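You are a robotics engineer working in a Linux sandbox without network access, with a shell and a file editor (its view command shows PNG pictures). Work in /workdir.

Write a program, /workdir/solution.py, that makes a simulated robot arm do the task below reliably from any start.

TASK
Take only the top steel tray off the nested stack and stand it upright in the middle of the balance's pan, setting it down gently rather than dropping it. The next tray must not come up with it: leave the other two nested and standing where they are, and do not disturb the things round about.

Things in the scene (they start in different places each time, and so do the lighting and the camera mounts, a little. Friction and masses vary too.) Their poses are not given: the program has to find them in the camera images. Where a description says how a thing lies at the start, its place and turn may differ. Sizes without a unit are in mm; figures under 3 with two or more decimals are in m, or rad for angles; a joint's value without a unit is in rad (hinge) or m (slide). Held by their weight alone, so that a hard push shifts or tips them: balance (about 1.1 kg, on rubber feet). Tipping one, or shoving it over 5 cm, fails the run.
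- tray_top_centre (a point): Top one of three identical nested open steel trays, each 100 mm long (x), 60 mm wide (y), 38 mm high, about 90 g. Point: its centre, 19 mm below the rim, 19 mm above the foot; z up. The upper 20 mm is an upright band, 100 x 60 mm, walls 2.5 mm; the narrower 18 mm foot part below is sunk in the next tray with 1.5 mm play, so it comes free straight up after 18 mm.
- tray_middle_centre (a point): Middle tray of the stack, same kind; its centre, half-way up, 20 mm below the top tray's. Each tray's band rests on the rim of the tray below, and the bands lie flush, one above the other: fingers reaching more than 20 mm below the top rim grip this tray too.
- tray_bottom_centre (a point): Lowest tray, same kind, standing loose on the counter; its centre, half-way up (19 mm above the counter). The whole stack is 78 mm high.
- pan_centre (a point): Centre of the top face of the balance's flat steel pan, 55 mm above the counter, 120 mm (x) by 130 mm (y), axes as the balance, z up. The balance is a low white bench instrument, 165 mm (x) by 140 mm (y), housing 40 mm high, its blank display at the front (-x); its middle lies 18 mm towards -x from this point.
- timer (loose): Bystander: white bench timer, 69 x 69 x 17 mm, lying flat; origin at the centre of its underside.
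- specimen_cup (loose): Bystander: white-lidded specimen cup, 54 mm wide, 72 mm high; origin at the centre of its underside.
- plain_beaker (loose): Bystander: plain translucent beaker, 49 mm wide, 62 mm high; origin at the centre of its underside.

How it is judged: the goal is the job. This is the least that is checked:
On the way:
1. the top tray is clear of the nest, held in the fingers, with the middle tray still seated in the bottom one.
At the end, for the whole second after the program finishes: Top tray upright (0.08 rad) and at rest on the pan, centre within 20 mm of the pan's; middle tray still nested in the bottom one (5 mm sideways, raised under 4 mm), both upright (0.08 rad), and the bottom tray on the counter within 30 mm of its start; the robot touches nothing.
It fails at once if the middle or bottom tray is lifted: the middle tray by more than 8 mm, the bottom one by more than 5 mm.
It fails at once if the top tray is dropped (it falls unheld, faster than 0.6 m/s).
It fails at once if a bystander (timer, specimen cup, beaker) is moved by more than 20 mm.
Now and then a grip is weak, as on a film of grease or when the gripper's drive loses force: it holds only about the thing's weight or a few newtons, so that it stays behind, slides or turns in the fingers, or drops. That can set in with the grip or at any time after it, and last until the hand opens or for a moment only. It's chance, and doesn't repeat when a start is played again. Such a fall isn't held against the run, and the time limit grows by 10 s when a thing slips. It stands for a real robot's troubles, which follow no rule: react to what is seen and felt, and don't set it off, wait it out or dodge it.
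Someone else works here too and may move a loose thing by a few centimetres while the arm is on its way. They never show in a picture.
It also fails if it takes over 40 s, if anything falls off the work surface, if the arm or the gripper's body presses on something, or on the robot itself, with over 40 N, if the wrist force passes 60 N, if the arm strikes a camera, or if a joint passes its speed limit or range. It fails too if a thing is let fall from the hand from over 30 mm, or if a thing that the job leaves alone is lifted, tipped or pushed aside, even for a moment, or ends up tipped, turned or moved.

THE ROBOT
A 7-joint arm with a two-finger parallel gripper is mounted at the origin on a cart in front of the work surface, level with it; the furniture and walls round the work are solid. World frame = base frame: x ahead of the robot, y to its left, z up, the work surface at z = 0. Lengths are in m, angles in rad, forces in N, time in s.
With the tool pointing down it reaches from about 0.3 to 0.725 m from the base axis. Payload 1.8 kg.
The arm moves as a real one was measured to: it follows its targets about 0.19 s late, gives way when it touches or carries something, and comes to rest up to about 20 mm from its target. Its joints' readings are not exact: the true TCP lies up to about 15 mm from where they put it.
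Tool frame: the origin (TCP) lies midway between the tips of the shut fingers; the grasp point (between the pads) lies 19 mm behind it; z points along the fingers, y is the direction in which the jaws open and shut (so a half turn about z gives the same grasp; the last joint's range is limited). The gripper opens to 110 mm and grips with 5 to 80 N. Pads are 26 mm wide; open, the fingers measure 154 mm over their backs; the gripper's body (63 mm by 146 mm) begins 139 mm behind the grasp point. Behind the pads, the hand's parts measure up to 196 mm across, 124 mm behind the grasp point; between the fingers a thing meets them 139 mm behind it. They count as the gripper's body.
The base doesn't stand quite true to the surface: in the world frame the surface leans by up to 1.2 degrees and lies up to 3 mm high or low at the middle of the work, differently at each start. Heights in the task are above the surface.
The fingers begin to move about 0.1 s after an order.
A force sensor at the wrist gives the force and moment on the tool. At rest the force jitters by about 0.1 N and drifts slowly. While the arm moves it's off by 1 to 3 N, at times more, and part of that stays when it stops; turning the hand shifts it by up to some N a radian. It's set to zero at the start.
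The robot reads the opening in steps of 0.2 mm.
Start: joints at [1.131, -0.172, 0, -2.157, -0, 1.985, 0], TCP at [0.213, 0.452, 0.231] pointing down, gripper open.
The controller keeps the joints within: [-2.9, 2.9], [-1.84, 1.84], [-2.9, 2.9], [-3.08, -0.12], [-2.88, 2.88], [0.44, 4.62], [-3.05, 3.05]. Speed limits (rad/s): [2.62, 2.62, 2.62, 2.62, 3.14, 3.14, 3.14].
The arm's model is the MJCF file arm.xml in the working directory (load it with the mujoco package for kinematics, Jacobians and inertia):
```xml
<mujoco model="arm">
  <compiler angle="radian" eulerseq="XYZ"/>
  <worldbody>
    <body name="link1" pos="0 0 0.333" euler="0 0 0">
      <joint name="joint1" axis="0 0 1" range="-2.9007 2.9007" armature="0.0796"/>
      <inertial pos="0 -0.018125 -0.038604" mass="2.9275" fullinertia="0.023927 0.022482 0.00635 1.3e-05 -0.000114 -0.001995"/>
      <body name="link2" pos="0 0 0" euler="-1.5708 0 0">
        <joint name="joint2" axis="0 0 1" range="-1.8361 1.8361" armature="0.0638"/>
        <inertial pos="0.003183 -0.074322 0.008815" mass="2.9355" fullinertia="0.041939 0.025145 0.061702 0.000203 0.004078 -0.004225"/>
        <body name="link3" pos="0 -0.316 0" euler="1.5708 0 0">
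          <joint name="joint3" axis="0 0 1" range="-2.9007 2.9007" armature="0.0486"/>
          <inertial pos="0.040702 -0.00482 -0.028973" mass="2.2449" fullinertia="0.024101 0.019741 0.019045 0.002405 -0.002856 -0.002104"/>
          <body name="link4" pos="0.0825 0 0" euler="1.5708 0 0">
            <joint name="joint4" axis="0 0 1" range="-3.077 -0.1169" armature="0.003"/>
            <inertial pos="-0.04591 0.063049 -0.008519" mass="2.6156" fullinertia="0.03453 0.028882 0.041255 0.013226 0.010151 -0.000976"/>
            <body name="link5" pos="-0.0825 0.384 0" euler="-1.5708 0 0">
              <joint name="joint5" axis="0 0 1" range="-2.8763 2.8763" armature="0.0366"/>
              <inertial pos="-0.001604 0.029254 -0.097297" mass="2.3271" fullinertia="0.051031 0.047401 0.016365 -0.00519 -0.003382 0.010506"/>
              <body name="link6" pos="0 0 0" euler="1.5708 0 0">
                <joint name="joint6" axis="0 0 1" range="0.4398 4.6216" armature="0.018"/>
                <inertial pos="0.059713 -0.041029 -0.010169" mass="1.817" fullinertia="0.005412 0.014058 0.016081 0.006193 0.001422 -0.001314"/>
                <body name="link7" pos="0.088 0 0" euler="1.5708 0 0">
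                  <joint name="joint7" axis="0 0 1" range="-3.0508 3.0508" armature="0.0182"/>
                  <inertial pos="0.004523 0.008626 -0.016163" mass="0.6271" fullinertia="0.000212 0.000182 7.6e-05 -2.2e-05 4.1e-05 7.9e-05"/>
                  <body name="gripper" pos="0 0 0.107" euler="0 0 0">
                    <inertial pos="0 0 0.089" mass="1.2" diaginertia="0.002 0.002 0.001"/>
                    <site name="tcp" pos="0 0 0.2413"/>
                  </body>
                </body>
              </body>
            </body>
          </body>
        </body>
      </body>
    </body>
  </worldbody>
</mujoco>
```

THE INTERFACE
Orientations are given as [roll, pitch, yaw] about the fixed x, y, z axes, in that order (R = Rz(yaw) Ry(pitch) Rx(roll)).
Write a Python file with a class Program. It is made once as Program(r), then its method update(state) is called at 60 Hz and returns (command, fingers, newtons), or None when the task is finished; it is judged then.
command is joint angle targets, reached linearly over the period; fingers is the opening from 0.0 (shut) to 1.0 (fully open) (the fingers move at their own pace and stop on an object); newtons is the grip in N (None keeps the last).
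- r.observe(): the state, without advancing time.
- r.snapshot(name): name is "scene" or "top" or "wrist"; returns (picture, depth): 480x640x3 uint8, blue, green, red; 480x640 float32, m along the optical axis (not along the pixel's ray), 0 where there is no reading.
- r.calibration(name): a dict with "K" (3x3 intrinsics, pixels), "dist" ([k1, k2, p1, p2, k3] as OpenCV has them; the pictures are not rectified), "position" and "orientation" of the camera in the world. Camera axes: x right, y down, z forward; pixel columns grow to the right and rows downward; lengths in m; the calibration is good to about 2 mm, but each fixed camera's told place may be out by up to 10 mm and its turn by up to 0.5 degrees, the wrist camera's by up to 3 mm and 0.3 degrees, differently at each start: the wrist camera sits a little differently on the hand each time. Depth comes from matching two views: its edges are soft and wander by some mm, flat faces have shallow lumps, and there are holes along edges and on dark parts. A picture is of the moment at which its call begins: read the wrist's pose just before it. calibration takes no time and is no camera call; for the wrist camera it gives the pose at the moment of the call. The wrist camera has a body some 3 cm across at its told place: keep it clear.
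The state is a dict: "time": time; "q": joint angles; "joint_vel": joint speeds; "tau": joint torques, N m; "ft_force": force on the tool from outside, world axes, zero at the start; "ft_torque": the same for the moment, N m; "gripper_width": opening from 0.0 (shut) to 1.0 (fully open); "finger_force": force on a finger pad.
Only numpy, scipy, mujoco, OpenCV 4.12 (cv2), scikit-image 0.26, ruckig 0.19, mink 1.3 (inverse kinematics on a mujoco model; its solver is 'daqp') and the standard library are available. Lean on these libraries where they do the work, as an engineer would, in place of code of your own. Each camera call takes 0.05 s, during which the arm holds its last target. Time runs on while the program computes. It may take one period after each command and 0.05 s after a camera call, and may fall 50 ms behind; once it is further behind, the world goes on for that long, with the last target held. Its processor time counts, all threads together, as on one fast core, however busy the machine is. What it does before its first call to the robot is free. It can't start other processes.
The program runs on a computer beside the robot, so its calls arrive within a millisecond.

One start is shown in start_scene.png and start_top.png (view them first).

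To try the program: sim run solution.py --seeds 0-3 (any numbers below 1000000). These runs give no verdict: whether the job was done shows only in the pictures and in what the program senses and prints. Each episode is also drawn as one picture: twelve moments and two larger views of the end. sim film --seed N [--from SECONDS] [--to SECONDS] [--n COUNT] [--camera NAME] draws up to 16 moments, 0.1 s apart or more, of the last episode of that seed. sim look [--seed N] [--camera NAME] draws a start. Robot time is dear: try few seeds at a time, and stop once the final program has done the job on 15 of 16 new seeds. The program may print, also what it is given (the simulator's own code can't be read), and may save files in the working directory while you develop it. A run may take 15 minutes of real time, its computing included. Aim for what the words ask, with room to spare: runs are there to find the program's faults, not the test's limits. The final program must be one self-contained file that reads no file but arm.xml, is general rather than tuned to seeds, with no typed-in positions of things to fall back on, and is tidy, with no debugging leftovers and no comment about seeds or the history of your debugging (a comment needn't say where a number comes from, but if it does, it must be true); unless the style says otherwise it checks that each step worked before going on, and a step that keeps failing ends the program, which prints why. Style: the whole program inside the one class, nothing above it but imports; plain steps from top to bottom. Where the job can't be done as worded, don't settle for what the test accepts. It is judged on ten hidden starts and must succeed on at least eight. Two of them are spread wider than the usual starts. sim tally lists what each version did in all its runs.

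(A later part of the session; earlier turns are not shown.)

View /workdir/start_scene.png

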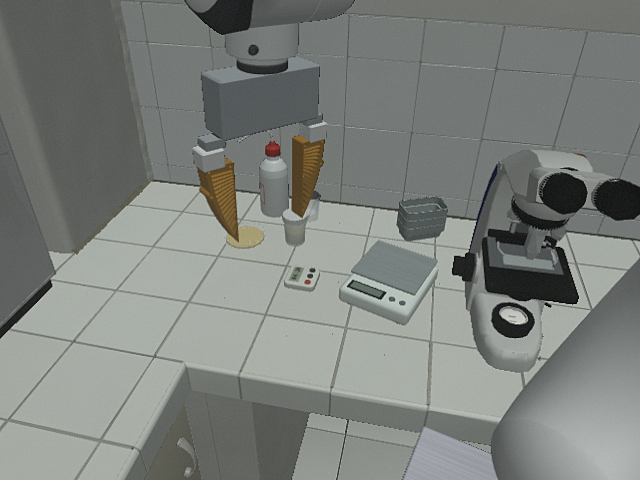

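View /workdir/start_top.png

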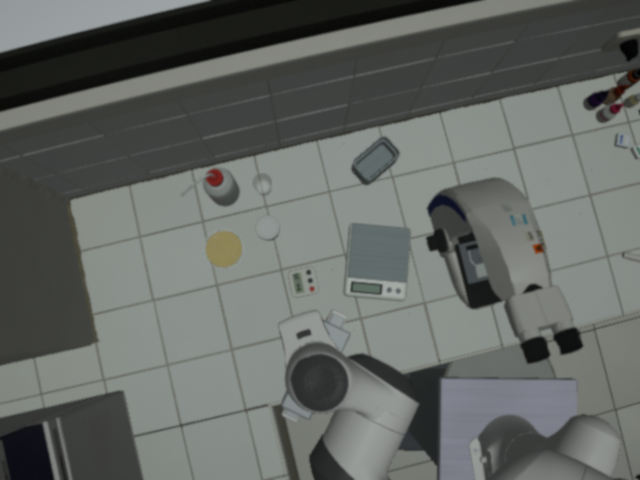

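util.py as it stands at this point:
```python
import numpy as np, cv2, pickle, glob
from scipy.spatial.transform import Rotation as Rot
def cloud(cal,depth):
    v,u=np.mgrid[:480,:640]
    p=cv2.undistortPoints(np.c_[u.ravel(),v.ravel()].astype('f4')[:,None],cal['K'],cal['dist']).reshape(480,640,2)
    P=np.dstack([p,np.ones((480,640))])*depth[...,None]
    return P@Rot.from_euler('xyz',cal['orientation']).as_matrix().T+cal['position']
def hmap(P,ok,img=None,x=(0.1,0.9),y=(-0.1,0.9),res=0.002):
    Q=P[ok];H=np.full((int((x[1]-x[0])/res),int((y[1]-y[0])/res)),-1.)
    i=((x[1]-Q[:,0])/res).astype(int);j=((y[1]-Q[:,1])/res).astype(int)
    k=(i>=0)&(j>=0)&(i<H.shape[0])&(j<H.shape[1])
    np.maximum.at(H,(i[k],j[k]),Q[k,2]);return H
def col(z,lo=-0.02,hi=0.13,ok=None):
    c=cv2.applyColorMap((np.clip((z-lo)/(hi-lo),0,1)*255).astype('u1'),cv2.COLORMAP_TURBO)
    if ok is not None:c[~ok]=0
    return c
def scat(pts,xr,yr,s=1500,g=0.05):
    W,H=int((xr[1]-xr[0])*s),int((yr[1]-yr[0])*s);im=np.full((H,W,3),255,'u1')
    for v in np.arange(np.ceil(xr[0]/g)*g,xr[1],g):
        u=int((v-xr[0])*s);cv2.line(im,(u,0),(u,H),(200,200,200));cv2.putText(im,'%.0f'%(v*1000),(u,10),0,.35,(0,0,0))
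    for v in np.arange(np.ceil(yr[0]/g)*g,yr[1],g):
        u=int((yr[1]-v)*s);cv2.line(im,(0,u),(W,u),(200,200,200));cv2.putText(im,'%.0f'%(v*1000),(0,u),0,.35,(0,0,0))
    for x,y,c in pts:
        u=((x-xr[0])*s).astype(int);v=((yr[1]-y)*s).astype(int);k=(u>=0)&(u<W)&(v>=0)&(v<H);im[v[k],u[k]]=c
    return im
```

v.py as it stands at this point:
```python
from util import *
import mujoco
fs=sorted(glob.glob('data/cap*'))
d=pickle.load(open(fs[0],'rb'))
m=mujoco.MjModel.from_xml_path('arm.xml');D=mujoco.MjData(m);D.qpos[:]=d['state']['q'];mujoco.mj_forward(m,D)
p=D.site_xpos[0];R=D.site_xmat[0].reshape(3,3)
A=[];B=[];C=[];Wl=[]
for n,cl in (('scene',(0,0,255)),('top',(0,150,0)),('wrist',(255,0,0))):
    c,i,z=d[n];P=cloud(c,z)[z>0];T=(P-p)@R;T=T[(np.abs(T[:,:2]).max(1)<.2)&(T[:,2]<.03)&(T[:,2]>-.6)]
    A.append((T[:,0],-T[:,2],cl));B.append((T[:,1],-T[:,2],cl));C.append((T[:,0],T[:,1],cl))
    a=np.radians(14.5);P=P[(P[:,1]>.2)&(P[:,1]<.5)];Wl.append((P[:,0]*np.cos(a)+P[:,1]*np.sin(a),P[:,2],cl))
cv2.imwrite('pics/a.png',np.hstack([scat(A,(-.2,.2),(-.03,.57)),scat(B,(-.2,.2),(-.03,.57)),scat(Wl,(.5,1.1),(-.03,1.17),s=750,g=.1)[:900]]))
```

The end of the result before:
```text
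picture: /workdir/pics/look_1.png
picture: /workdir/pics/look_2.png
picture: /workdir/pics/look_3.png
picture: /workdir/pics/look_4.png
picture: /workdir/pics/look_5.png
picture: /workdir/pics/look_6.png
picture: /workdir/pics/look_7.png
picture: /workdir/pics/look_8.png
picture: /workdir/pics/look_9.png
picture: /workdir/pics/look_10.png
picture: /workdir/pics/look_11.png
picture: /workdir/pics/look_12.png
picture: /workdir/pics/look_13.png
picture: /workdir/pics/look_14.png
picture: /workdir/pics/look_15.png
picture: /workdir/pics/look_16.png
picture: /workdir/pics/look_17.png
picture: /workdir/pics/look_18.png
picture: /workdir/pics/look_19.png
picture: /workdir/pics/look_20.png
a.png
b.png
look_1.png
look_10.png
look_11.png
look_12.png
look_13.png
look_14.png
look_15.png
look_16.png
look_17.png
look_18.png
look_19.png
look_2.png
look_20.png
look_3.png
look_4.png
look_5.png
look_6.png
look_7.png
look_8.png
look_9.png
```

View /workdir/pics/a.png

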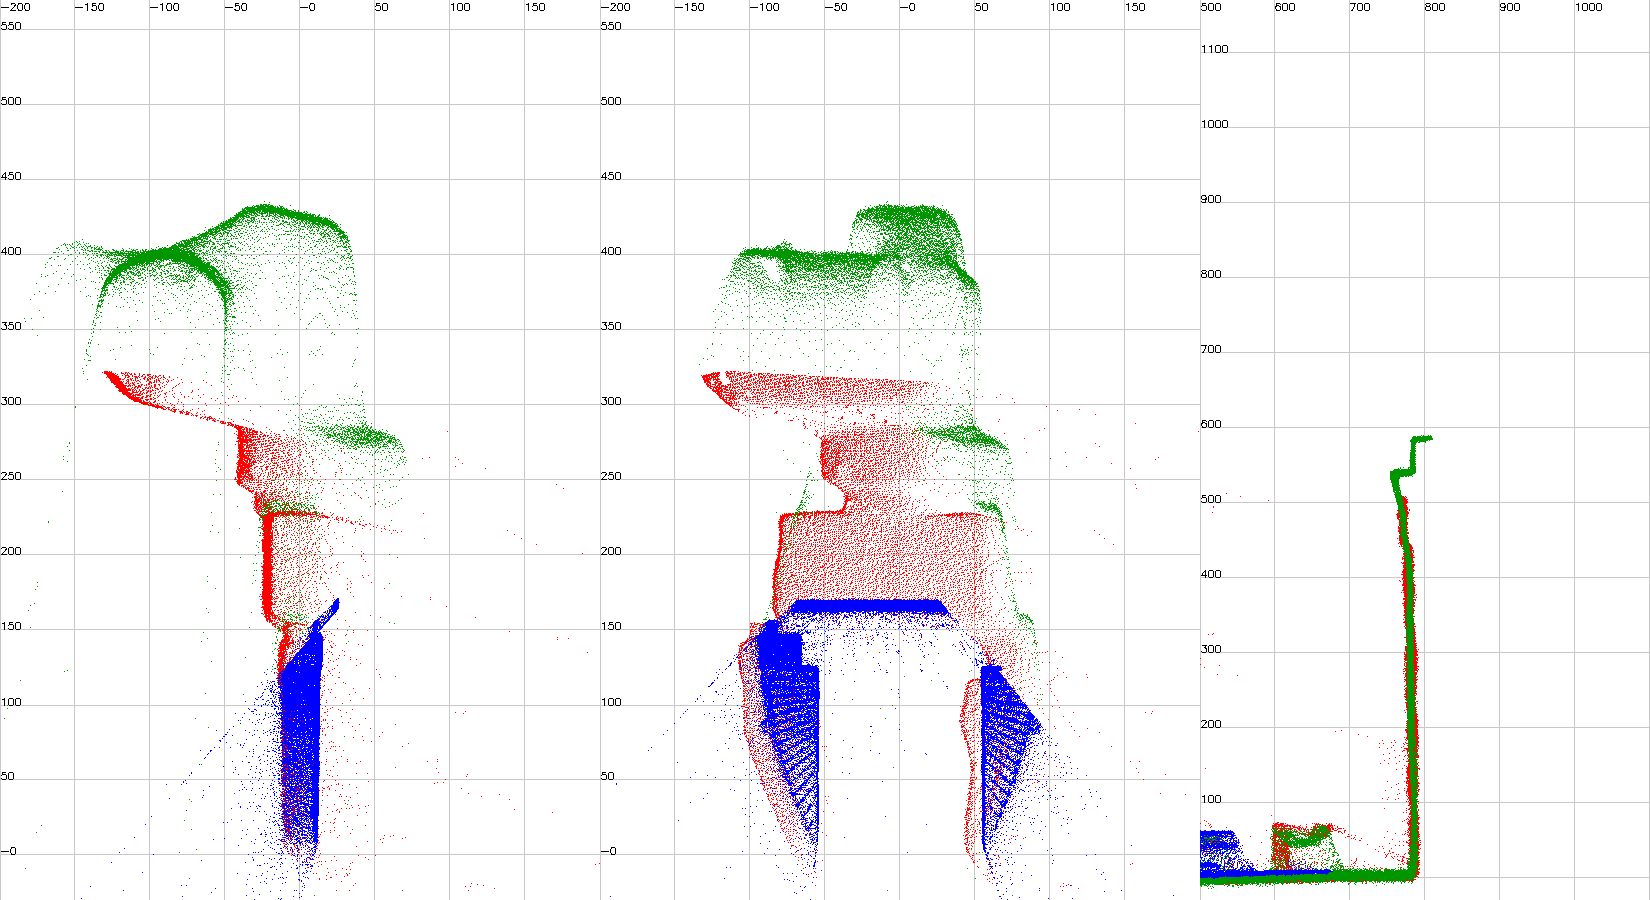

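```bash
cd /workdir; python3 -c "
import cv2,numpy as np
I=[cv2.imread('pics/look_%d.png'%k) for k in range(1,21)];print(I[0].shape)
I=[cv2.putText(i[70:370,170:550].copy(),str(k+6),(5,20),0,.7,(0,255,255)) for k,i in enumerate(I)]
cv2.imwrite('pics/b.png',np.vstack([np.hstack(I[k:k+5]) for k in range(0,20,5)]))"; rm pics/look*
```

View /workdir/pics/b.png

```text
(480, 640, 3)
```

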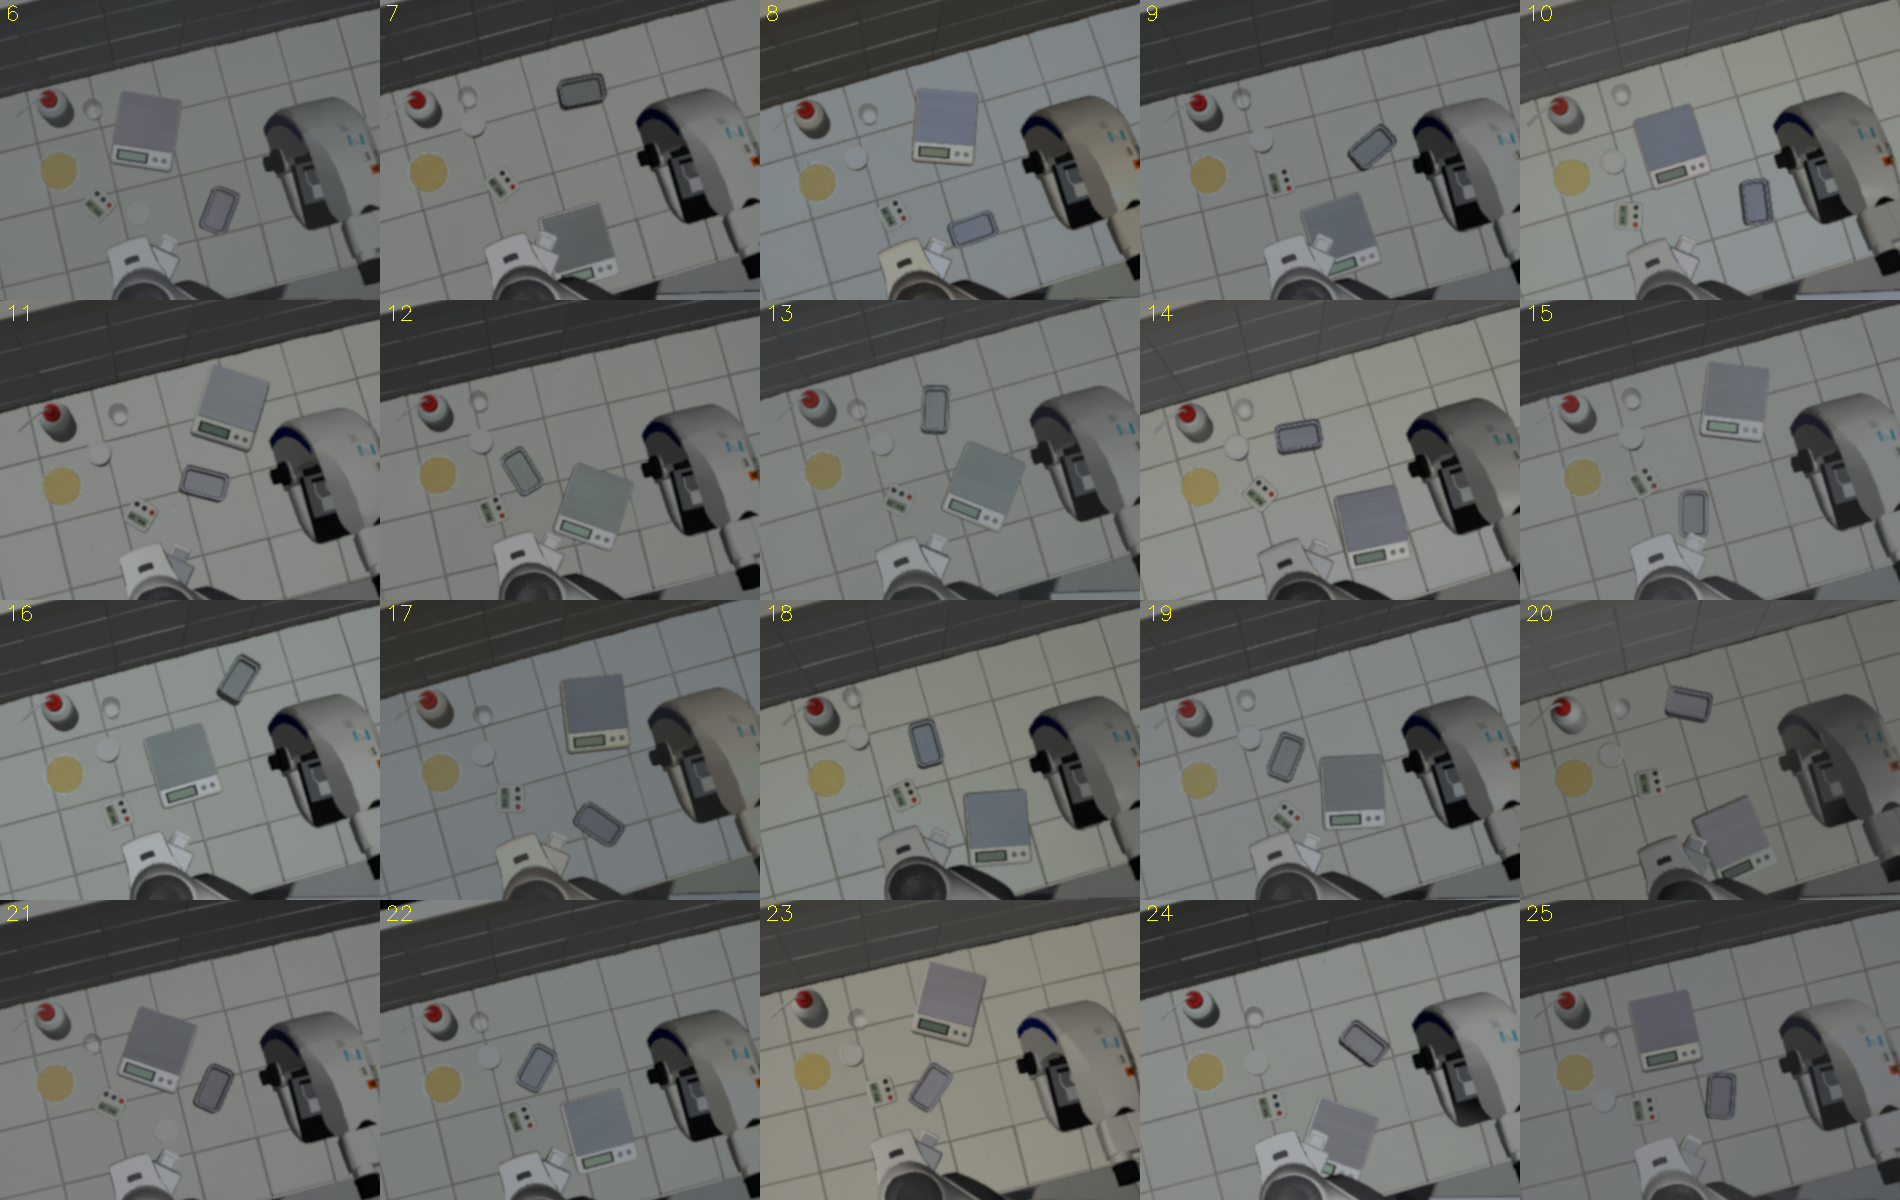

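```bash
cd /workdir; cat > exp.py <<'E'
import numpy as np, pickle, time, cv2, mujoco, mink
from scipy.spatial.transform import Rotation as Rot
class Program:
    def __init__(s,r):
        s.r=r; s.m=mujoco.MjModel.from_xml_path('arm.xml'); s.c=mink.Configuration(s.m)
        s.ft=mink.FrameTask('tcp','site',1,1); s.pt=mink.PostureTask(s.m,[0,0,.03,0,0,0,0])
        s.pt.set_target(np.zeros(7)); s.log=[]; s.shots=[]; s.g=s.run(); s.f=1.
    def ik(s,p,q):
        s.c.update(q); s.ft.set_target(mink.SE3.from_rotation_and_translation(mink.SO3.from_matrix(Rot.from_euler('xyz',p[3:]).as_matrix()),p[:3]))
        for _ in range(3): s.c.integrate_inplace(mink.solve_ik(s.c,[s.ft,s.pt],1,'daqp',1e-6),1)
        return s.c.q.copy()
    def update(s,st):
        s.st=st
        q=next(s.g,None)
        if q is None:
            pickle.dump((s.log,s.shots),open('data/exp_%d.pkl'%int(time.time()*1000),'wb')); return None
        s.log.append((st,q.copy(),s.q.copy(),s.p.copy())); return q,s.f,20
    def mv(s,p,T,hold=.8):
        a=s.p.copy();n=int(T*60)
        for i in range(1,n+int(hold*60)):
            u=min(i/n,1);u=u**3*(10-15*u+6*u*u);s.p=a+(np.array(p)-a)*u;s.q=s.ik(s.p,s.q)
            s.hist.append(s.q)
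            if s.ki and i>n+15: s.b+=s.ki/60*(s.q-s.st['q'])
            yield s.q+s.b
    def shot(s,n): s.shots.append((n,s.r.observe(),s.r.calibration(n))+tuple(s.r.snapshot(n)))
    def run(s):
        s.q=s.st['q'].copy();s.p=np.array([.2124,.4515,.2298,np.pi,0,1.131]);s.b=np.zeros(7);s.ki=0;s.hist=[]
        s.shot('wrist')
        yield from s.mv([.07,.495,.23,np.pi,0,1.43],.8,.4); s.shot('top');s.shot('scene')
        x,y,a=.58,.322,np.pi/2
        yield from s.mv([x,y,.2,np.pi,0,a],2); s.shot('wrist')
        s.f=.75
        yield from s.mv([x,y,.15,np.pi,0,a],1); s.shot('wrist')
        s.ki=3
        yield from s.mv([x,y,.11,np.pi,0,a],1,2); s.shot('wrist')
        s.ki=0
        yield from s.mv([x,y,.15,np.pi,0,a],1.5); s.shot('wrist')
        yield from s.mv([x,y,.11,np.pi,0,a],1.5)
        s.f=.55
        yield from s.mv([.39,.32,.15,np.pi,0,a],1.5); s.shot('wrist')
E
sim run exp.py --seeds 0
cat > v.py <<'E'
from util import *
import mujoco
np.set_printoptions(precision=1,suppress=True,linewidth=200)
log,shots=pickle.load(open(sorted(glob.glob('data/exp*'))[-1],'rb'))
m=mujoco.MjModel.from_xml_path('arm.xml');D=mujoco.MjData(m)
def fk(q): D.qpos[:]=q;mujoco.mj_kinematics(m,D);return D.site_xpos[0].copy()
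for st,qc,q,p in log[::9]: print('%.2f'%st['time'],p[:3]*1e3,(fk(st['q'])-p[:3])*1e3,(st['q']-qc)*1e3,(qc-q)*1e3,st['ft_force'],'%.3f'%st['gripper_width'])
rows=[np.hstack([i,col(cloud(c,z)[...,2],0,.1,ok=z>0)]) for n,st,c,i,z in [shots[k] for k in (1,3,5,7)]]
cv2.imwrite('pics/a.png',np.vstack(rows))
E
python3 v.py
```

View /workdir/pics/a.png

```text
seed 0: ran (17.28 s)
  peaks (forces smoothed over 0.04 s; joint_speed as a share of its limit): {'wrist_N': 2.61, 'joint_speed': 0.36}
seed 0 drawn, picture: /workdir/pics/film_7_0.png
1 run
0.00 [212.4 451.5 229.8] [ 0.  -0.1 -0. ] [-0.1  2.4  0.   3.1  0.  -3.2 -0.1] [0. 0. 0. 0. 0. 0. 0.] [0. 0. 0.] 1.000
0.20 [203.2 454.3 229.8] [ 9.1 -3.  -0.3] [-19.2   6.3   0.    6.7   0.   -3.4   0.1] [0. 0. 0. 0. 0. 0. 0.] [-0.5  0.2 -0. ] 1.000
0.35 [168.2 465.  229.9] [ 40.9 -13.3  -1.4] [-86.5  16.    0.   14.6   0.   -3.9   0.1] [0. 0. 0. 0. 0. 0. 0.] [1.6 0.1 0.6] 1.000
0.50 [119.4 479.9 229.9] [ 67.3 -19.8  -2.8] [-141.7   15.9   -0.    11.5    0.    -3.7   -0.7] [0. 0. 0. 0. 0. 0. 0.] [ 2.  -0.6  0.3] 1.000
0.65 [ 81.8 491.4 230. ] [ 58.9 -15.8  -3.4] [-122.9    4.9    0.2   -1.4    0.    -2.9   -0.6] [0. 0. 0. 0. 0. 0. 0.] [-0.4  2.1  0.2] 1.000
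0.80 [ 70.1 495.  230. ] [22.3 -7.6 -3.4] [-50.1  -0.3   3.6  -7.1  -0.   -2.4  -0.3] [0. 0. 0. 0. 0. 0. 0.] [-3.1  1.1 -0.7] 1.000
0.95 [ 70. 495. 230.] [-2.4 -3.6 -3.4] [-1.4 -0.4  5.4 -7.2  0.  -2.5 -0.3] [0. 0. 0. 0. 0. 0. 0.] [-3.  -0.3 -0.4] 1.000
1.10 [ 70. 495. 230.] [-3.8 -3.4 -3.4] [ 2.9 -0.4  3.9 -7.2  0.  -2.5 -0.3] [0. 0. 0. 0. 0. 0. 0.] [-0.6  0.1 -0.4] 1.000
1.35 [ 70. 495. 230.] [-1.7 -3.7 -3.4] [ 3.  -0.4 -0.8 -7.2  0.  -2.4 -0.3] [0. 0. 0. 0. 0. 0. 0.] [-0.4 -0.1  0. ] 1.000
1.50 [ 73.4 493.8 229.8] [-5.  -2.5 -3.2] [10.   1.5 -0.8 -4.7  0.  -3.1  7.7] [0. 0. 0. 0. 0. 0. 0.] [-0.6  0.1 -0.1] 1.000
1.65 [ 88.1 488.9 228.9] [-19.    2.3  -2.3] [40.7  8.6 -2.3  5.2  0.  -5.8 42.5] [0. 0. 0. 0. 0. 0. 0.] [-0.7  0.6  0.1] 1.000
1.80 [118.4 478.6 227.2] [-41.8  11.4  -0.6] [ 90.7  18.7  -3.5  20.4   0.  -11.1 107.3] [0. 0. 0. 0. 0. 0. 0.] [-2.4  0.7 -0.2] 1.000
1.95 [164.8 462.9 224.4] [-64.3  21.4   0.6] [141.6  22.   -4.4  27.8   0.  -18.4 167.1] [0. 0. 0. 0. 0. 0. 0.] [-1.2  1.  -0.5] 1.000
2.10 [224.6 442.6 220.9] [-81.5  28.8   1.1] [182.2   4.6  -7.7  11.5   0.  -23.6 212. ] [0. 0. 0. 0. 0. 0. 0.] [-2.4  1.   0.6] 1.000
2.25 [293.2 419.3 216.9] [-92.6  31.5   3.2] [203.6 -43.6 -12.6 -36.   -0.  -21.3 235. ] [0. 0. 0. 0. 0. 0. 0.] [-0.9  0.8  1.2] 1.000
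2.40 [364.7 395.  212.7] [-99.   27.9   4.2] [ 200.7 -111.4  -17.1 -113.6    0.    -3.7  232.1] [0. 0. 0. 0. 0. 0. 0.] [-1.   0.1 -1.2] 1.000
2.55 [432.6 372.  208.7] [-99.8  21.5   4.2] [ 177.4 -166.1  -19.4 -186.6    0.    18.9  207.5] [0. 0. 0. 0. 0. 0. 0.] [-1.  -0.2 -0.2] 1.000
2.70 [491.1 352.2 205.2] [-91.8  16.4   4.5] [ 143.3 -189.1  -20.3 -228.6    0.    42.3  170.3] [0. 0. 0. 0. 0. 0. 0.] [-0.7  0.8 -1.2] 1.000
2.85 [535.8 337.  202.6] [-73.3  12.2   2.9] [ 105.9 -179.2  -20.4 -236.     0.    69.7  128.4] [0. 0. 0. 0. 0. 0. 0.] [ 0.4 -1.4  0.8] 1.000
3.00 [564.3 327.3 200.9] [-49.1   6.8  -1. ] [  70.6 -142.3  -20.4 -207.4    0.    85.8   87.8] [0. 0. 0. 0. 0. 0. 0.] [-0.4 -2.   0.3] 1.000
3.15 [577.4 322.9 200.2] [-26.4   0.2  -5.2] [  41.4  -91.1  -20.4 -149.4    0.    76.4   53.2] [0. 0. 0. 0. 0. 0. 0.] [ 0.6 -0.3 -0.7] 1.000
3.30 [580. 322. 200.] [-9.  -3.7 -7.7] [ 22.5 -44.5 -20.4 -88.7  -0.   59.1  29.7] [0. 0. 0. 0. 0. 0. 0.] [ 0.1 -0.5 -0.6] 1.000
3.45 [580. 322. 200.] [-1.9 -3.3 -8.1] [ 17.7 -21.3 -20.4 -55.5   0.   47.3  22. ] [0. 0. 0. 0. 0. 0. 0.] [-0.8  0.1 -0.1] 1.000
3.60 [580. 322. 200.] [-1.1 -1.9 -7. ] [ 17.7 -16.8 -19.1 -45.8   0.   41.5  21.8] [0. 0. 0. 0. 0. 0. 0.] [-1.3  0.5 -0.5] 1.000
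3.75 [580. 322. 200.] [-1.1 -1.5 -6. ] [ 17.7 -16.8 -18.6 -43.1  -0.   38.8  21.8] [0. 0. 0. 0. 0. 0. 0.] [-1.   0.3 -0.5] 1.000
3.90 [580. 322. 200.] [-1.1 -1.5 -5.8] [ 17.7 -16.8 -18.6 -42.7  -0.   38.3  21.8] [0. 0. 0. 0. 0. 0. 0.] [-1.  -0.1 -0.5] 1.000
4.05 [580. 322. 200.] [-1.2 -1.5 -5.9] [ 17.7 -16.8 -18.6 -42.7   0.   38.2  21.8] [0. 0. 0. 0. 0. 0. 0.] [-1.1  0.1 -0.5] 1.000
4.25 [580.  322.  199.6] [-1.2 -1.5 -5.4] [ 17.7 -17.  -18.6 -41.9   0.   37.2  21.8] [0. 0. 0. 0. 0. 0. 0.] [-1.   0.3 -0.3] 1.000
4.40 [580.  322.  194.8] [-1.2 -1.5 -0.7] [ 17.7 -19.2 -18.6 -33.2  -0.   26.   21.8] [0. 0. 0. 0. 0. 0. 0.] [-1.2  0.3 -0.1] 0.779
4.55 [580.  322.  184.1] [-1.5 -1.7  8.5] [ 17.7 -22.8 -18.6 -14.1   0.    1.3  21.8] [0. 0. 0. 0. 0. 0. 0.] [-0.7  0.5  0.2] 0.751
4.70 [580.  322.  170.3] [-2.6 -2.3 16.3] [ 17.7 -22.4 -18.6   8.7   0.  -30.2  21.8] [0. 0. 0. 0. 0. 0. 0.] [-1.1 -0.2  0.7] 0.751
4.85 [580.  322.  158.2] [-3.5 -2.9 17.2] [ 17.7 -15.9 -18.6  23.1   0.  -48.9  21.8] [0. 0. 0. 0. 0. 0. 0.] [-0.7 -0.5  0. ] 0.751
5.00 [580.  322.  151.3] [-3.1 -2.7  9.7] [ 17.7  -5.9 -18.6  19.5   0.  -39.1  21.8] [0. 0. 0. 0. 0. 0. 0.] [-0.5 -0.2 -0.3] 0.751
5.15 [580. 322. 150.] [-3.1 -2.8  0. ] [ 17.7   4.1 -18.6   9.9  -0.  -22.3  21.8] [0. 0. 0. 0. 0. 0. 0.] [-1.8 -0.2 -1.2] 0.751
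5.30 [580. 322. 150.] [-3.3 -2.9 -3.8] [ 17.7   7.7 -18.6   5.5   0.  -15.3  21.8] [0. 0. 0. 0. 0. 0. 0.] [-0.7  0.1 -0.5] 0.751
5.45 [580. 322. 150.] [-2.9 -2.7 -3.7] [ 17.7   7.7 -18.6   5.4   0.  -14.1  21.8] [0. 0. 0. 0. 0. 0. 0.] [-0.9  0.1  0.3] 0.751
5.60 [580. 322. 150.] [-2.9 -2.7 -3.7] [ 17.7   7.7 -18.6   5.4   0.  -13.8  21.8] [0. 0. 0. 0. 0. 0. 0.] [-1.  -0.2 -0. ] 0.751
5.75 [580. 322. 150.] [-2.8 -2.7 -3.7] [ 17.7   7.7 -18.6   5.4   0.  -13.7  21.8] [0. 0. 0. 0. 0. 0. 0.] [-0.8  0.  -0. ] 0.751
5.90 [580. 322. 150.] [-2.8 -2.7 -3.7] [ 17.7   7.7 -18.6   5.4   0.  -13.8  21.8] [0. 0. 0. 0. 0. 0. 0.] [-0.9  0.1  0.1] 0.751
6.10 [580.  322.  149.5] [-2.8 -2.7 -3.1] [ 17.7   7.2 -18.6   6.2   0.  -14.9  21.8] [0. 0. 0. 0. 0. 0. 0.] [-0.9  0.2  0.2] 0.751
6.25 [580.  322.  145.1] [-2.8 -2.7  1.2] [ 17.7   3.6 -18.6  12.1  -0.  -24.3  21.8] [0. 0. 0. 0. 0. 0. 0.] [-1.   0.   0.1] 0.751
6.40 [580.  322.  136.1] [-2.5 -2.5  9.2] [ 17.7  -4.3 -18.6  21.    0.  -39.5  21.8] [0. 0. 0. 0. 0. 0. 0.] [-0.8  0.   0.3] 0.751
6.55 [580.  322.  125.1] [-2.7 -2.7 14.8] [ 17.7 -12.2 -18.6  23.5   0.  -48.5  21.8] [0. 0. 0. 0. 0. 0. 0.] [-1.5 -0.4  0.4] 0.751
6.70 [580.  322.  115.7] [-3.  -2.9 13.6] [ 17.7 -12.7 -18.6  19.7   0.  -45.6  21.8] [0. 0. 0. 0. 0. 0. 0.] [0.2 0.3 0.5] 0.751
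6.85 [580.  322.  110.8] [-3.2 -3.1  6.7] [ 17.7  -5.5 -18.6  12.6  -0.  -33.   21.8] [0. 0. 0. 0. 0. 0. 0.] [-0.2  0.1  0.2] 0.751
7.00 [580. 322. 110.] [-3.3 -3.2 -0.8] [ 17.7   3.2 -18.6   6.5   0.  -19.8  21.8] [0. 0. 0. 0. 0. 0. 0.] [-1.   0.4 -0.5] 0.751
7.15 [580. 322. 110.] [-3.3 -3.2 -3.1] [ 17.7   6.2 -18.6   4.9   0.  -15.5  21.8] [0. 0. 0. 0. 0. 0. 0.] [-1.1  0.3 -0.3] 0.751
7.30 [580. 322. 110.] [-3. -3. -3.] [ 21.2   7.4 -22.3   5.8   0.  -17.4  26.2] [-3.5 -1.2  3.7 -1.  -0.   2.9 -4.4] [-0.8  0.4 -0.1] 0.751
7.45 [580. 322. 110.] [-2.4 -2.6 -2.9] [ 29.2  10.1 -30.4   8.    0.  -21.5  33.3] [-11.5  -4.   12.1  -3.1  -0.    9.1 -13.8] [-0.7  0.2 -0.1] 0.751
7.60 [580. 322. 110.] [-1.1 -0.8 -2.4] [ 35.   12.9 -35.1  10.2   0.  -19.9  33.8] [-19.2  -6.7  19.8  -5.3  -0.   13.3 -21. ] [-0.6  0.4 -0.2] 0.751
7.75 [580. 322. 110.] [ 0.   0.7 -2. ] [ 34.9  15.7 -33.7  12.4   0.  -16.7  31. ] [-24.9  -9.5  25.   -7.5  -0.   15.  -25. ] [-0.9  0.5 -0.2] 0.751
7.90 [580. 322. 110.] [ 1.   0.9 -1.8] [ 31.2  18.4 -30.3  14.5   0.  -14.   26.9] [-27.8 -12.3  27.4  -9.7  -0.   15.  -26.3] [-0.7  0.5  0.1] 0.751
8.05 [580. 322. 110.] [ 1.5  0.5 -1.7] [ 27.2  21.1 -27.3  16.7   0.  -12.5  23.7] [-28.1 -15.   27.8 -11.9  -0.   14.3 -25.8] [-0.6  0.5 -0.3] 0.751
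8.20 [580. 322. 110.] [ 1.6  0.4 -1.7] [ 24.8  23.9 -25.4  18.9   0.  -11.7  22. ] [-27.2 -17.8  27.2 -14.   -0.   13.5 -24.7] [-0.6  0.2 -0.1] 0.751
8.35 [580. 322. 110.] [ 1.4  0.7 -1.7] [ 23.6  26.6 -24.   21.1   0.  -10.9  20.8] [-26.1 -20.5  26.3 -16.2  -0.   12.7 -23.5] [-0.9  0.   0.3] 0.751
8.50 [580. 322. 110.] [ 1.4  0.8 -1.4] [ 22.4  29.  -22.7  23.3   0.  -10.1  19.7] [-25.  -23.2  25.2 -18.4  -0.   11.9 -22.3] [-0.6  0.3  0. ] 0.751
8.65 [580. 322. 110.] [ 1.6  1.  -0.7] [ 21.3  30.2 -21.6  25.4   0.   -9.3  18.5] [-23.8 -25.6  24.1 -20.6  -0.   11.1 -21.1] [-0.8 -0.3 -0.2] 0.751
8.80 [580. 322. 110.] [1.9 1.1 0.2] [ 20.2  30.7 -20.5  27.6   0.   -8.5  17.3] [-22.7 -27.3  23.  -22.8  -0.   10.3 -19.9] [-0.7  0.2 -0. ] 0.751
8.95 [580. 322. 110.] [2.  1.2 0.7] [ 19.1  31.2 -19.4  29.7   0.1  -7.7  16.1] [-21.6 -28.6  21.8 -24.9  -0.    9.5 -18.7] [-1.1  0.2  0. ] 0.751
9.15 [580.  322.  110.2] [1.6 0.9 0.2] [ 18.9  31.  -19.3  28.3   0.   -7.1  16. ] [-21.4 -28.7  21.7 -25.2  -0.    9.4 -18.6] [-0.9  0.  -0. ] 0.751
9.30 [580. 322. 112.] [ 1.4  0.8 -1.7] [ 18.9  32.6 -19.3  25.9   0.   -3.4  16. ] [-21.4 -28.7  21.7 -25.2  -0.    9.4 -18.6] [-0.9 -0.   0. ] 0.751
9.45 [580.  322.  115.9] [ 1.6  0.9 -4.9] [ 18.9  35.6 -19.3  21.6   0.    5.   16. ] [-21.4 -28.7  21.7 -25.2  -0.    9.4 -18.6] [-1.   0.1 -0.1] 0.751
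9.60 [580.  322.  121.9] [ 2.3  1.3 -8.4] [ 18.9  37.9 -19.3  14.9   0.1  17.8  16. ] [-21.4 -28.7  21.7 -25.2  -0.    9.4 -18.6] [-0.5 -0.3  0.2] 0.751
9.75 [580.  322.  129.2] [  3.6   2.1 -10.9] [ 18.9  37.9 -19.3   6.5   0.1  33.3  16. ] [-21.4 -28.7  21.7 -25.2  -0.    9.4 -18.6] [-1.  -0.4 -0.3] 0.751
9.90 [580.  322.  136.5] [  4.6   2.6 -12.1] [ 18.9  35.  -19.3  -2.7   0.   46.3  16. ] [-21.4 -28.7  21.7 -25.2  -0.    9.4 -18.6] [-1.3  0.4 -0.2] 0.751
10.05 [580.  322.  142.9] [  3.5   2.  -11.4] [ 18.9  28.6 -19.2 -10.9   0.   49.5  16. ] [-21.4 -28.7  21.7 -25.2  -0.    9.4 -18.6] [-1.1  0.8 -0.4] 0.751
10.20 [580.  322.  147.3] [ 2.1  1.2 -9.1] [ 18.9  20.6 -19.3 -16.9   0.1  47.9  16. ] [-21.4 -28.7  21.7 -25.2  -0.    9.4 -18.6] [-1.   0.3 -0.4] 0.751
10.35 [580.  322.  149.5] [ 1.   0.6 -6. ] [ 19.   13.5 -19.3 -19.5   0.   43.6  16. ] [-21.4 -28.7  21.7 -25.2  -0.    9.4 -18.6] [-0.9 -0.4 -0.1] 0.751
10.50 [580. 322. 150.] [ 0.6  0.4 -3.4] [ 18.9   9.5 -19.3 -18.5   0.   38.9  16. ] [-21.4 -28.7  21.7 -25.2  -0.    9.4 -18.6] [-0.8  0.3  0.3] 0.751
10.65 [580. 322. 150.] [ 0.5  0.3 -2.6] [ 18.9   8.7 -19.2 -17.7   0.   37.1  16. ] [-21.4 -28.7  21.7 -25.2  -0.    9.4 -18.6] [-0.7  0.4  0.1] 0.751
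10.80 [580. 322. 150.] [ 0.4  0.3 -2.6] [ 18.9   8.7 -19.3 -17.7   0.1  36.8  16. ] [-21.4 -28.7  21.7 -25.2  -0.    9.4 -18.6] [-0.9  0.3 -0.1] 0.751
10.95 [580. 322. 150.] [ 0.4  0.3 -2.6] [ 18.9   8.7 -19.2 -17.7   0.1  36.7  16. ] [-21.4 -28.7  21.7 -25.2  -0.    9.4 -18.6] [-0.9  0.3 -0. ] 0.751
11.10 [580. 322. 150.] [ 0.4  0.3 -2.6] [ 18.9   8.7 -19.3 -17.7   0.1  36.7  16. ] [-21.4 -28.7  21.7 -25.2  -0.    9.4 -18.6] [-0.9  0.1  0.1] 0.751
11.25 [580. 322. 150.] [ 0.4  0.3 -2.6] [ 18.9   8.7 -19.3 -17.6   0.   36.7  16. ] [-21.4 -28.7  21.7 -25.2  -0.    9.4 -18.6] [-0.9  0.2 -0.1] 0.751
11.45 [580.  322.  149.9] [ 0.4  0.3 -2.5] [ 18.9   8.6 -19.2 -17.5   0.   36.4  16. ] [-21.4 -28.7  21.7 -25.2  -0.    9.4 -18.6] [-1.   0.4  0. ] 0.751
11.60 [580.  322.  148.6] [ 0.4  0.3 -1.2] [ 18.9   7.5 -19.3 -15.7   0.   33.5  16. ] [-21.4 -28.7  21.7 -25.2  -0.    9.4 -18.6] [-1.   0.3 -0. ] 0.751
11.75 [580.  322.  145.1] [0.4 0.3 2.2] [ 18.9   4.6 -19.2 -11.    0.1  25.9  16. ] [-21.4 -28.7  21.7 -25.2  -0.    9.4 -18.6] [-0.8  0.2  0. ] 0.751
11.90 [580.  322.  139.5] [0.4 0.2 7.8] [ 18.9  -0.3 -19.3  -3.6   0.1  13.7  16. ] [-21.4 -28.7  21.7 -25.2  -0.    9.4 -18.6] [-0.8  0.3 -0.1] 0.751
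12.05 [580.  322.  132.5] [ 0.   0.  14.3] [ 18.9  -6.3 -19.3   4.5   0.   -1.6  16. ] [-21.4 -28.7  21.7 -25.2  -0.    9.4 -18.6] [-1.   0.3  0. ] 0.751
12.20 [580.  322.  125.1] [-2.2 -1.2 17.4] [ 18.9 -10.  -19.3   9.2   0.1 -17.6  16. ] [-21.4 -28.7  21.7 -25.2  -0.    9.4 -18.6] [-0.7 -0.1  0.7] 0.751
12.35 [580.  322.  118.4] [-5.2 -2.9 16.8] [ 18.9  -9.2 -19.3  11.6   0.  -30.8  16. ] [-21.4 -28.7  21.7 -25.2  -0.    9.4 -18.6] [-0.7  0.6  0.1] 0.751
12.50 [580.  322.  113.5] [-6.  -3.3 14.2] [ 18.9  -5.7 -19.3  10.8   0.  -30.7  16. ] [-21.4 -28.7  21.7 -25.2  -0.    9.4 -18.6] [-0.5  0.7 -0. ] 0.751
12.65 [580.  322.  110.8] [-6.1 -3.3 10.7] [ 18.9  -1.3 -19.3   8.3   0.  -25.   16. ] [-21.4 -28.7  21.7 -25.2  -0.    9.4 -18.6] [-0.7  0.4  0.1] 0.751
12.80 [580. 322. 110.] [-6.  -3.3  7.8] [ 18.9   2.2 -19.3   5.8   0.  -19.4  16. ] [-21.4 -28.7  21.7 -25.2  -0.    9.4 -18.6] [-0.7  0.6 -0. ] 0.751
12.95 [580. 322. 110.] [-6.  -3.3  6.6] [ 18.9   3.5 -19.3   4.6   0.1 -16.8  16. ] [-21.4 -28.7  21.7 -25.2  -0.    9.4 -18.6] [-0.8  0.1 -0. ] 0.751
13.10 [580. 322. 110.] [-5.9 -3.2  6.6] [ 18.9   3.5 -19.3   4.5   0.  -16.3  16. ] [-21.4 -28.7  21.7 -25.2  -0.    9.4 -18.6] [-0.6  0.2  0. ] 0.751
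13.25 [580. 322. 110.] [-5.9 -3.2  6.6] [ 18.9   3.5 -19.3   4.5   0.1 -16.2  16. ] [-21.4 -28.7  21.7 -25.2  -0.    9.4 -18.6] [-0.6  0.1  0.3] 0.751
13.40 [580. 322. 110.] [-5.9 -3.2  6.6] [ 18.9   3.5 -19.3   4.5   0.  -16.2  16. ] [-21.4 -28.7  21.7 -25.2  -0.    9.4 -18.6] [-0.7  0.1  0.2] 0.751
13.55 [580. 322. 110.] [-5.9 -3.2  6.6] [ 18.9   3.5 -19.3   4.6   0.  -16.2  16. ] [-21.4 -28.7  21.7 -25.2  -0.    9.4 -18.6] [-0.7  0.   0.2] 0.751
13.70 [579.8 322.  110. ] [-5.7 -3.2  6.6] [ 18.8   3.9 -19.3   5.1   0.  -16.4  15.9] [-21.4 -28.7  21.7 -25.2  -0.    9.4 -18.6] [-0.6  0.1  0.2] 0.751
13.85 [575.4 322.  111. ] [-1.3 -3.1  5.6] [ 15.7  16.8 -19.3  22.5   0.1 -20.9  12.7] [-21.4 -28.7  21.7 -25.2  -0.    9.4 -18.6] [-0.6  0.1  0.2] 0.591
14.00 [561.4 321.8 113.9] [12.2 -2.8  1.9] [  5.2  56.9 -18.7  73.9   0.  -32.4   2.3] [-21.4 -28.7  21.7 -25.2  -0.    9.4 -18.6] [-0.6  0.3  0.8] 0.552
14.15 [536.9 321.5 119.1] [31.6 -1.3 -6. ] [-13.7 118.  -13.7 143.9   0.1 -42.9 -16.8] [-21.4 -28.7  21.7 -25.2  -0.    9.4 -18.6] [-0.   1.  -0.3] 0.550
14.30 [504.6 321.2 125.9] [ 48.3  -0.1 -12.4] [-32.1 168.3  -9.6 196.3   0.1 -48.1 -44.1] [-21.4 -28.7  21.7 -25.2  -0.    9.4 -18.6] [ 0.3  0.4 -0.3] 0.550
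14.45 [469.2 320.8 133.3] [ 56.5   1.9 -13.8] [-42.1 191.3  -8.1 216.2   0.1 -47.7 -64. ] [-21.4 -28.7  21.7 -25.2  -0.    9.4 -18.6] [-0.2  0.3 -0.8] 0.550
14.60 [436.3 320.5 140.2] [ 54.1   4.1 -11.7] [-43.4 185.1  -6.5 203.    0.1 -42.6 -67.8] [-21.4 -28.7  21.7 -25.2  -0.    9.4 -18.6] [-0.6  0.6  0.1] 0.550
14.75 [410.8 320.2 145.6] [42.8  4.3 -8.2] [-36.7 155.2  -5.1 164.7   0.  -35.8 -61.7] [-21.4 -28.7  21.7 -25.2  -0.    9.4 -18.6] [-1.3 -0.1  0.2] 0.550
14.90 [395.6 320.1 148.8] [26.5  2.3 -4.7] [-23.9 110.5  -4.6 113.8   0.  -30.1 -49. ] [-21.4 -28.7  21.7 -25.2  -0.    9.4 -18.6] [-2.4 -0.3 -0.4] 0.550
15.05 [390.3 320.  149.9] [10.3 -0.9 -1.7] [ -9.5  63.6  -4.6  64.3   0.1 -26.1 -34.4] [-21.4 -28.7  21.7 -25.2  -0.    9.4 -18.6] [-2.2 -0.5  0.9] 0.550
15.20 [390. 320. 150.] [ 0.3 -3.7 -0.1] [ -1.2  31.8  -4.6  31.    0.1 -22.4 -25.5] [-21.4 -28.7  21.7 -25.2  -0.    9.4 -18.6] [-1.6 -0.3  0.3] 0.550
15.35 [390. 320. 150.] [-2.1 -5.3 -0.2] [ -0.7  22.4  -4.6  19.4   0.1 -18.6 -24.3] [-21.4 -28.7  21.7 -25.2  -0.    9.4 -18.6] [-1.  -0.3 -0. ] 0.550
15.50 [390. 320. 150.] [-2.3 -5.5 -0.9] [ -0.7  22.2  -4.6  17.1   0.1 -16.2 -24.2] [-21.4 -28.7  21.7 -25.2  -0.    9.4 -18.6] [-0.9 -0.  -0.2] 0.550
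15.65 [390. 320. 150.] [-2.3 -5.5 -1. ] [ -0.7  22.2  -4.6  16.7   0.1 -15.6 -24.1] [-21.4 -28.7  21.7 -25.2  -0.    9.4 -18.6] [-0.8 -0.2 -0.2] 0.550
15.80 [390. 320. 150.] [-2.2 -5.5 -1. ] [ -0.7  22.2  -4.6  16.8   0.  -15.5 -24.1] [-21.4 -28.7  21.7 -25.2  -0.    9.4 -18.6] [-0.9  0.1 -0.2] 0.550
```

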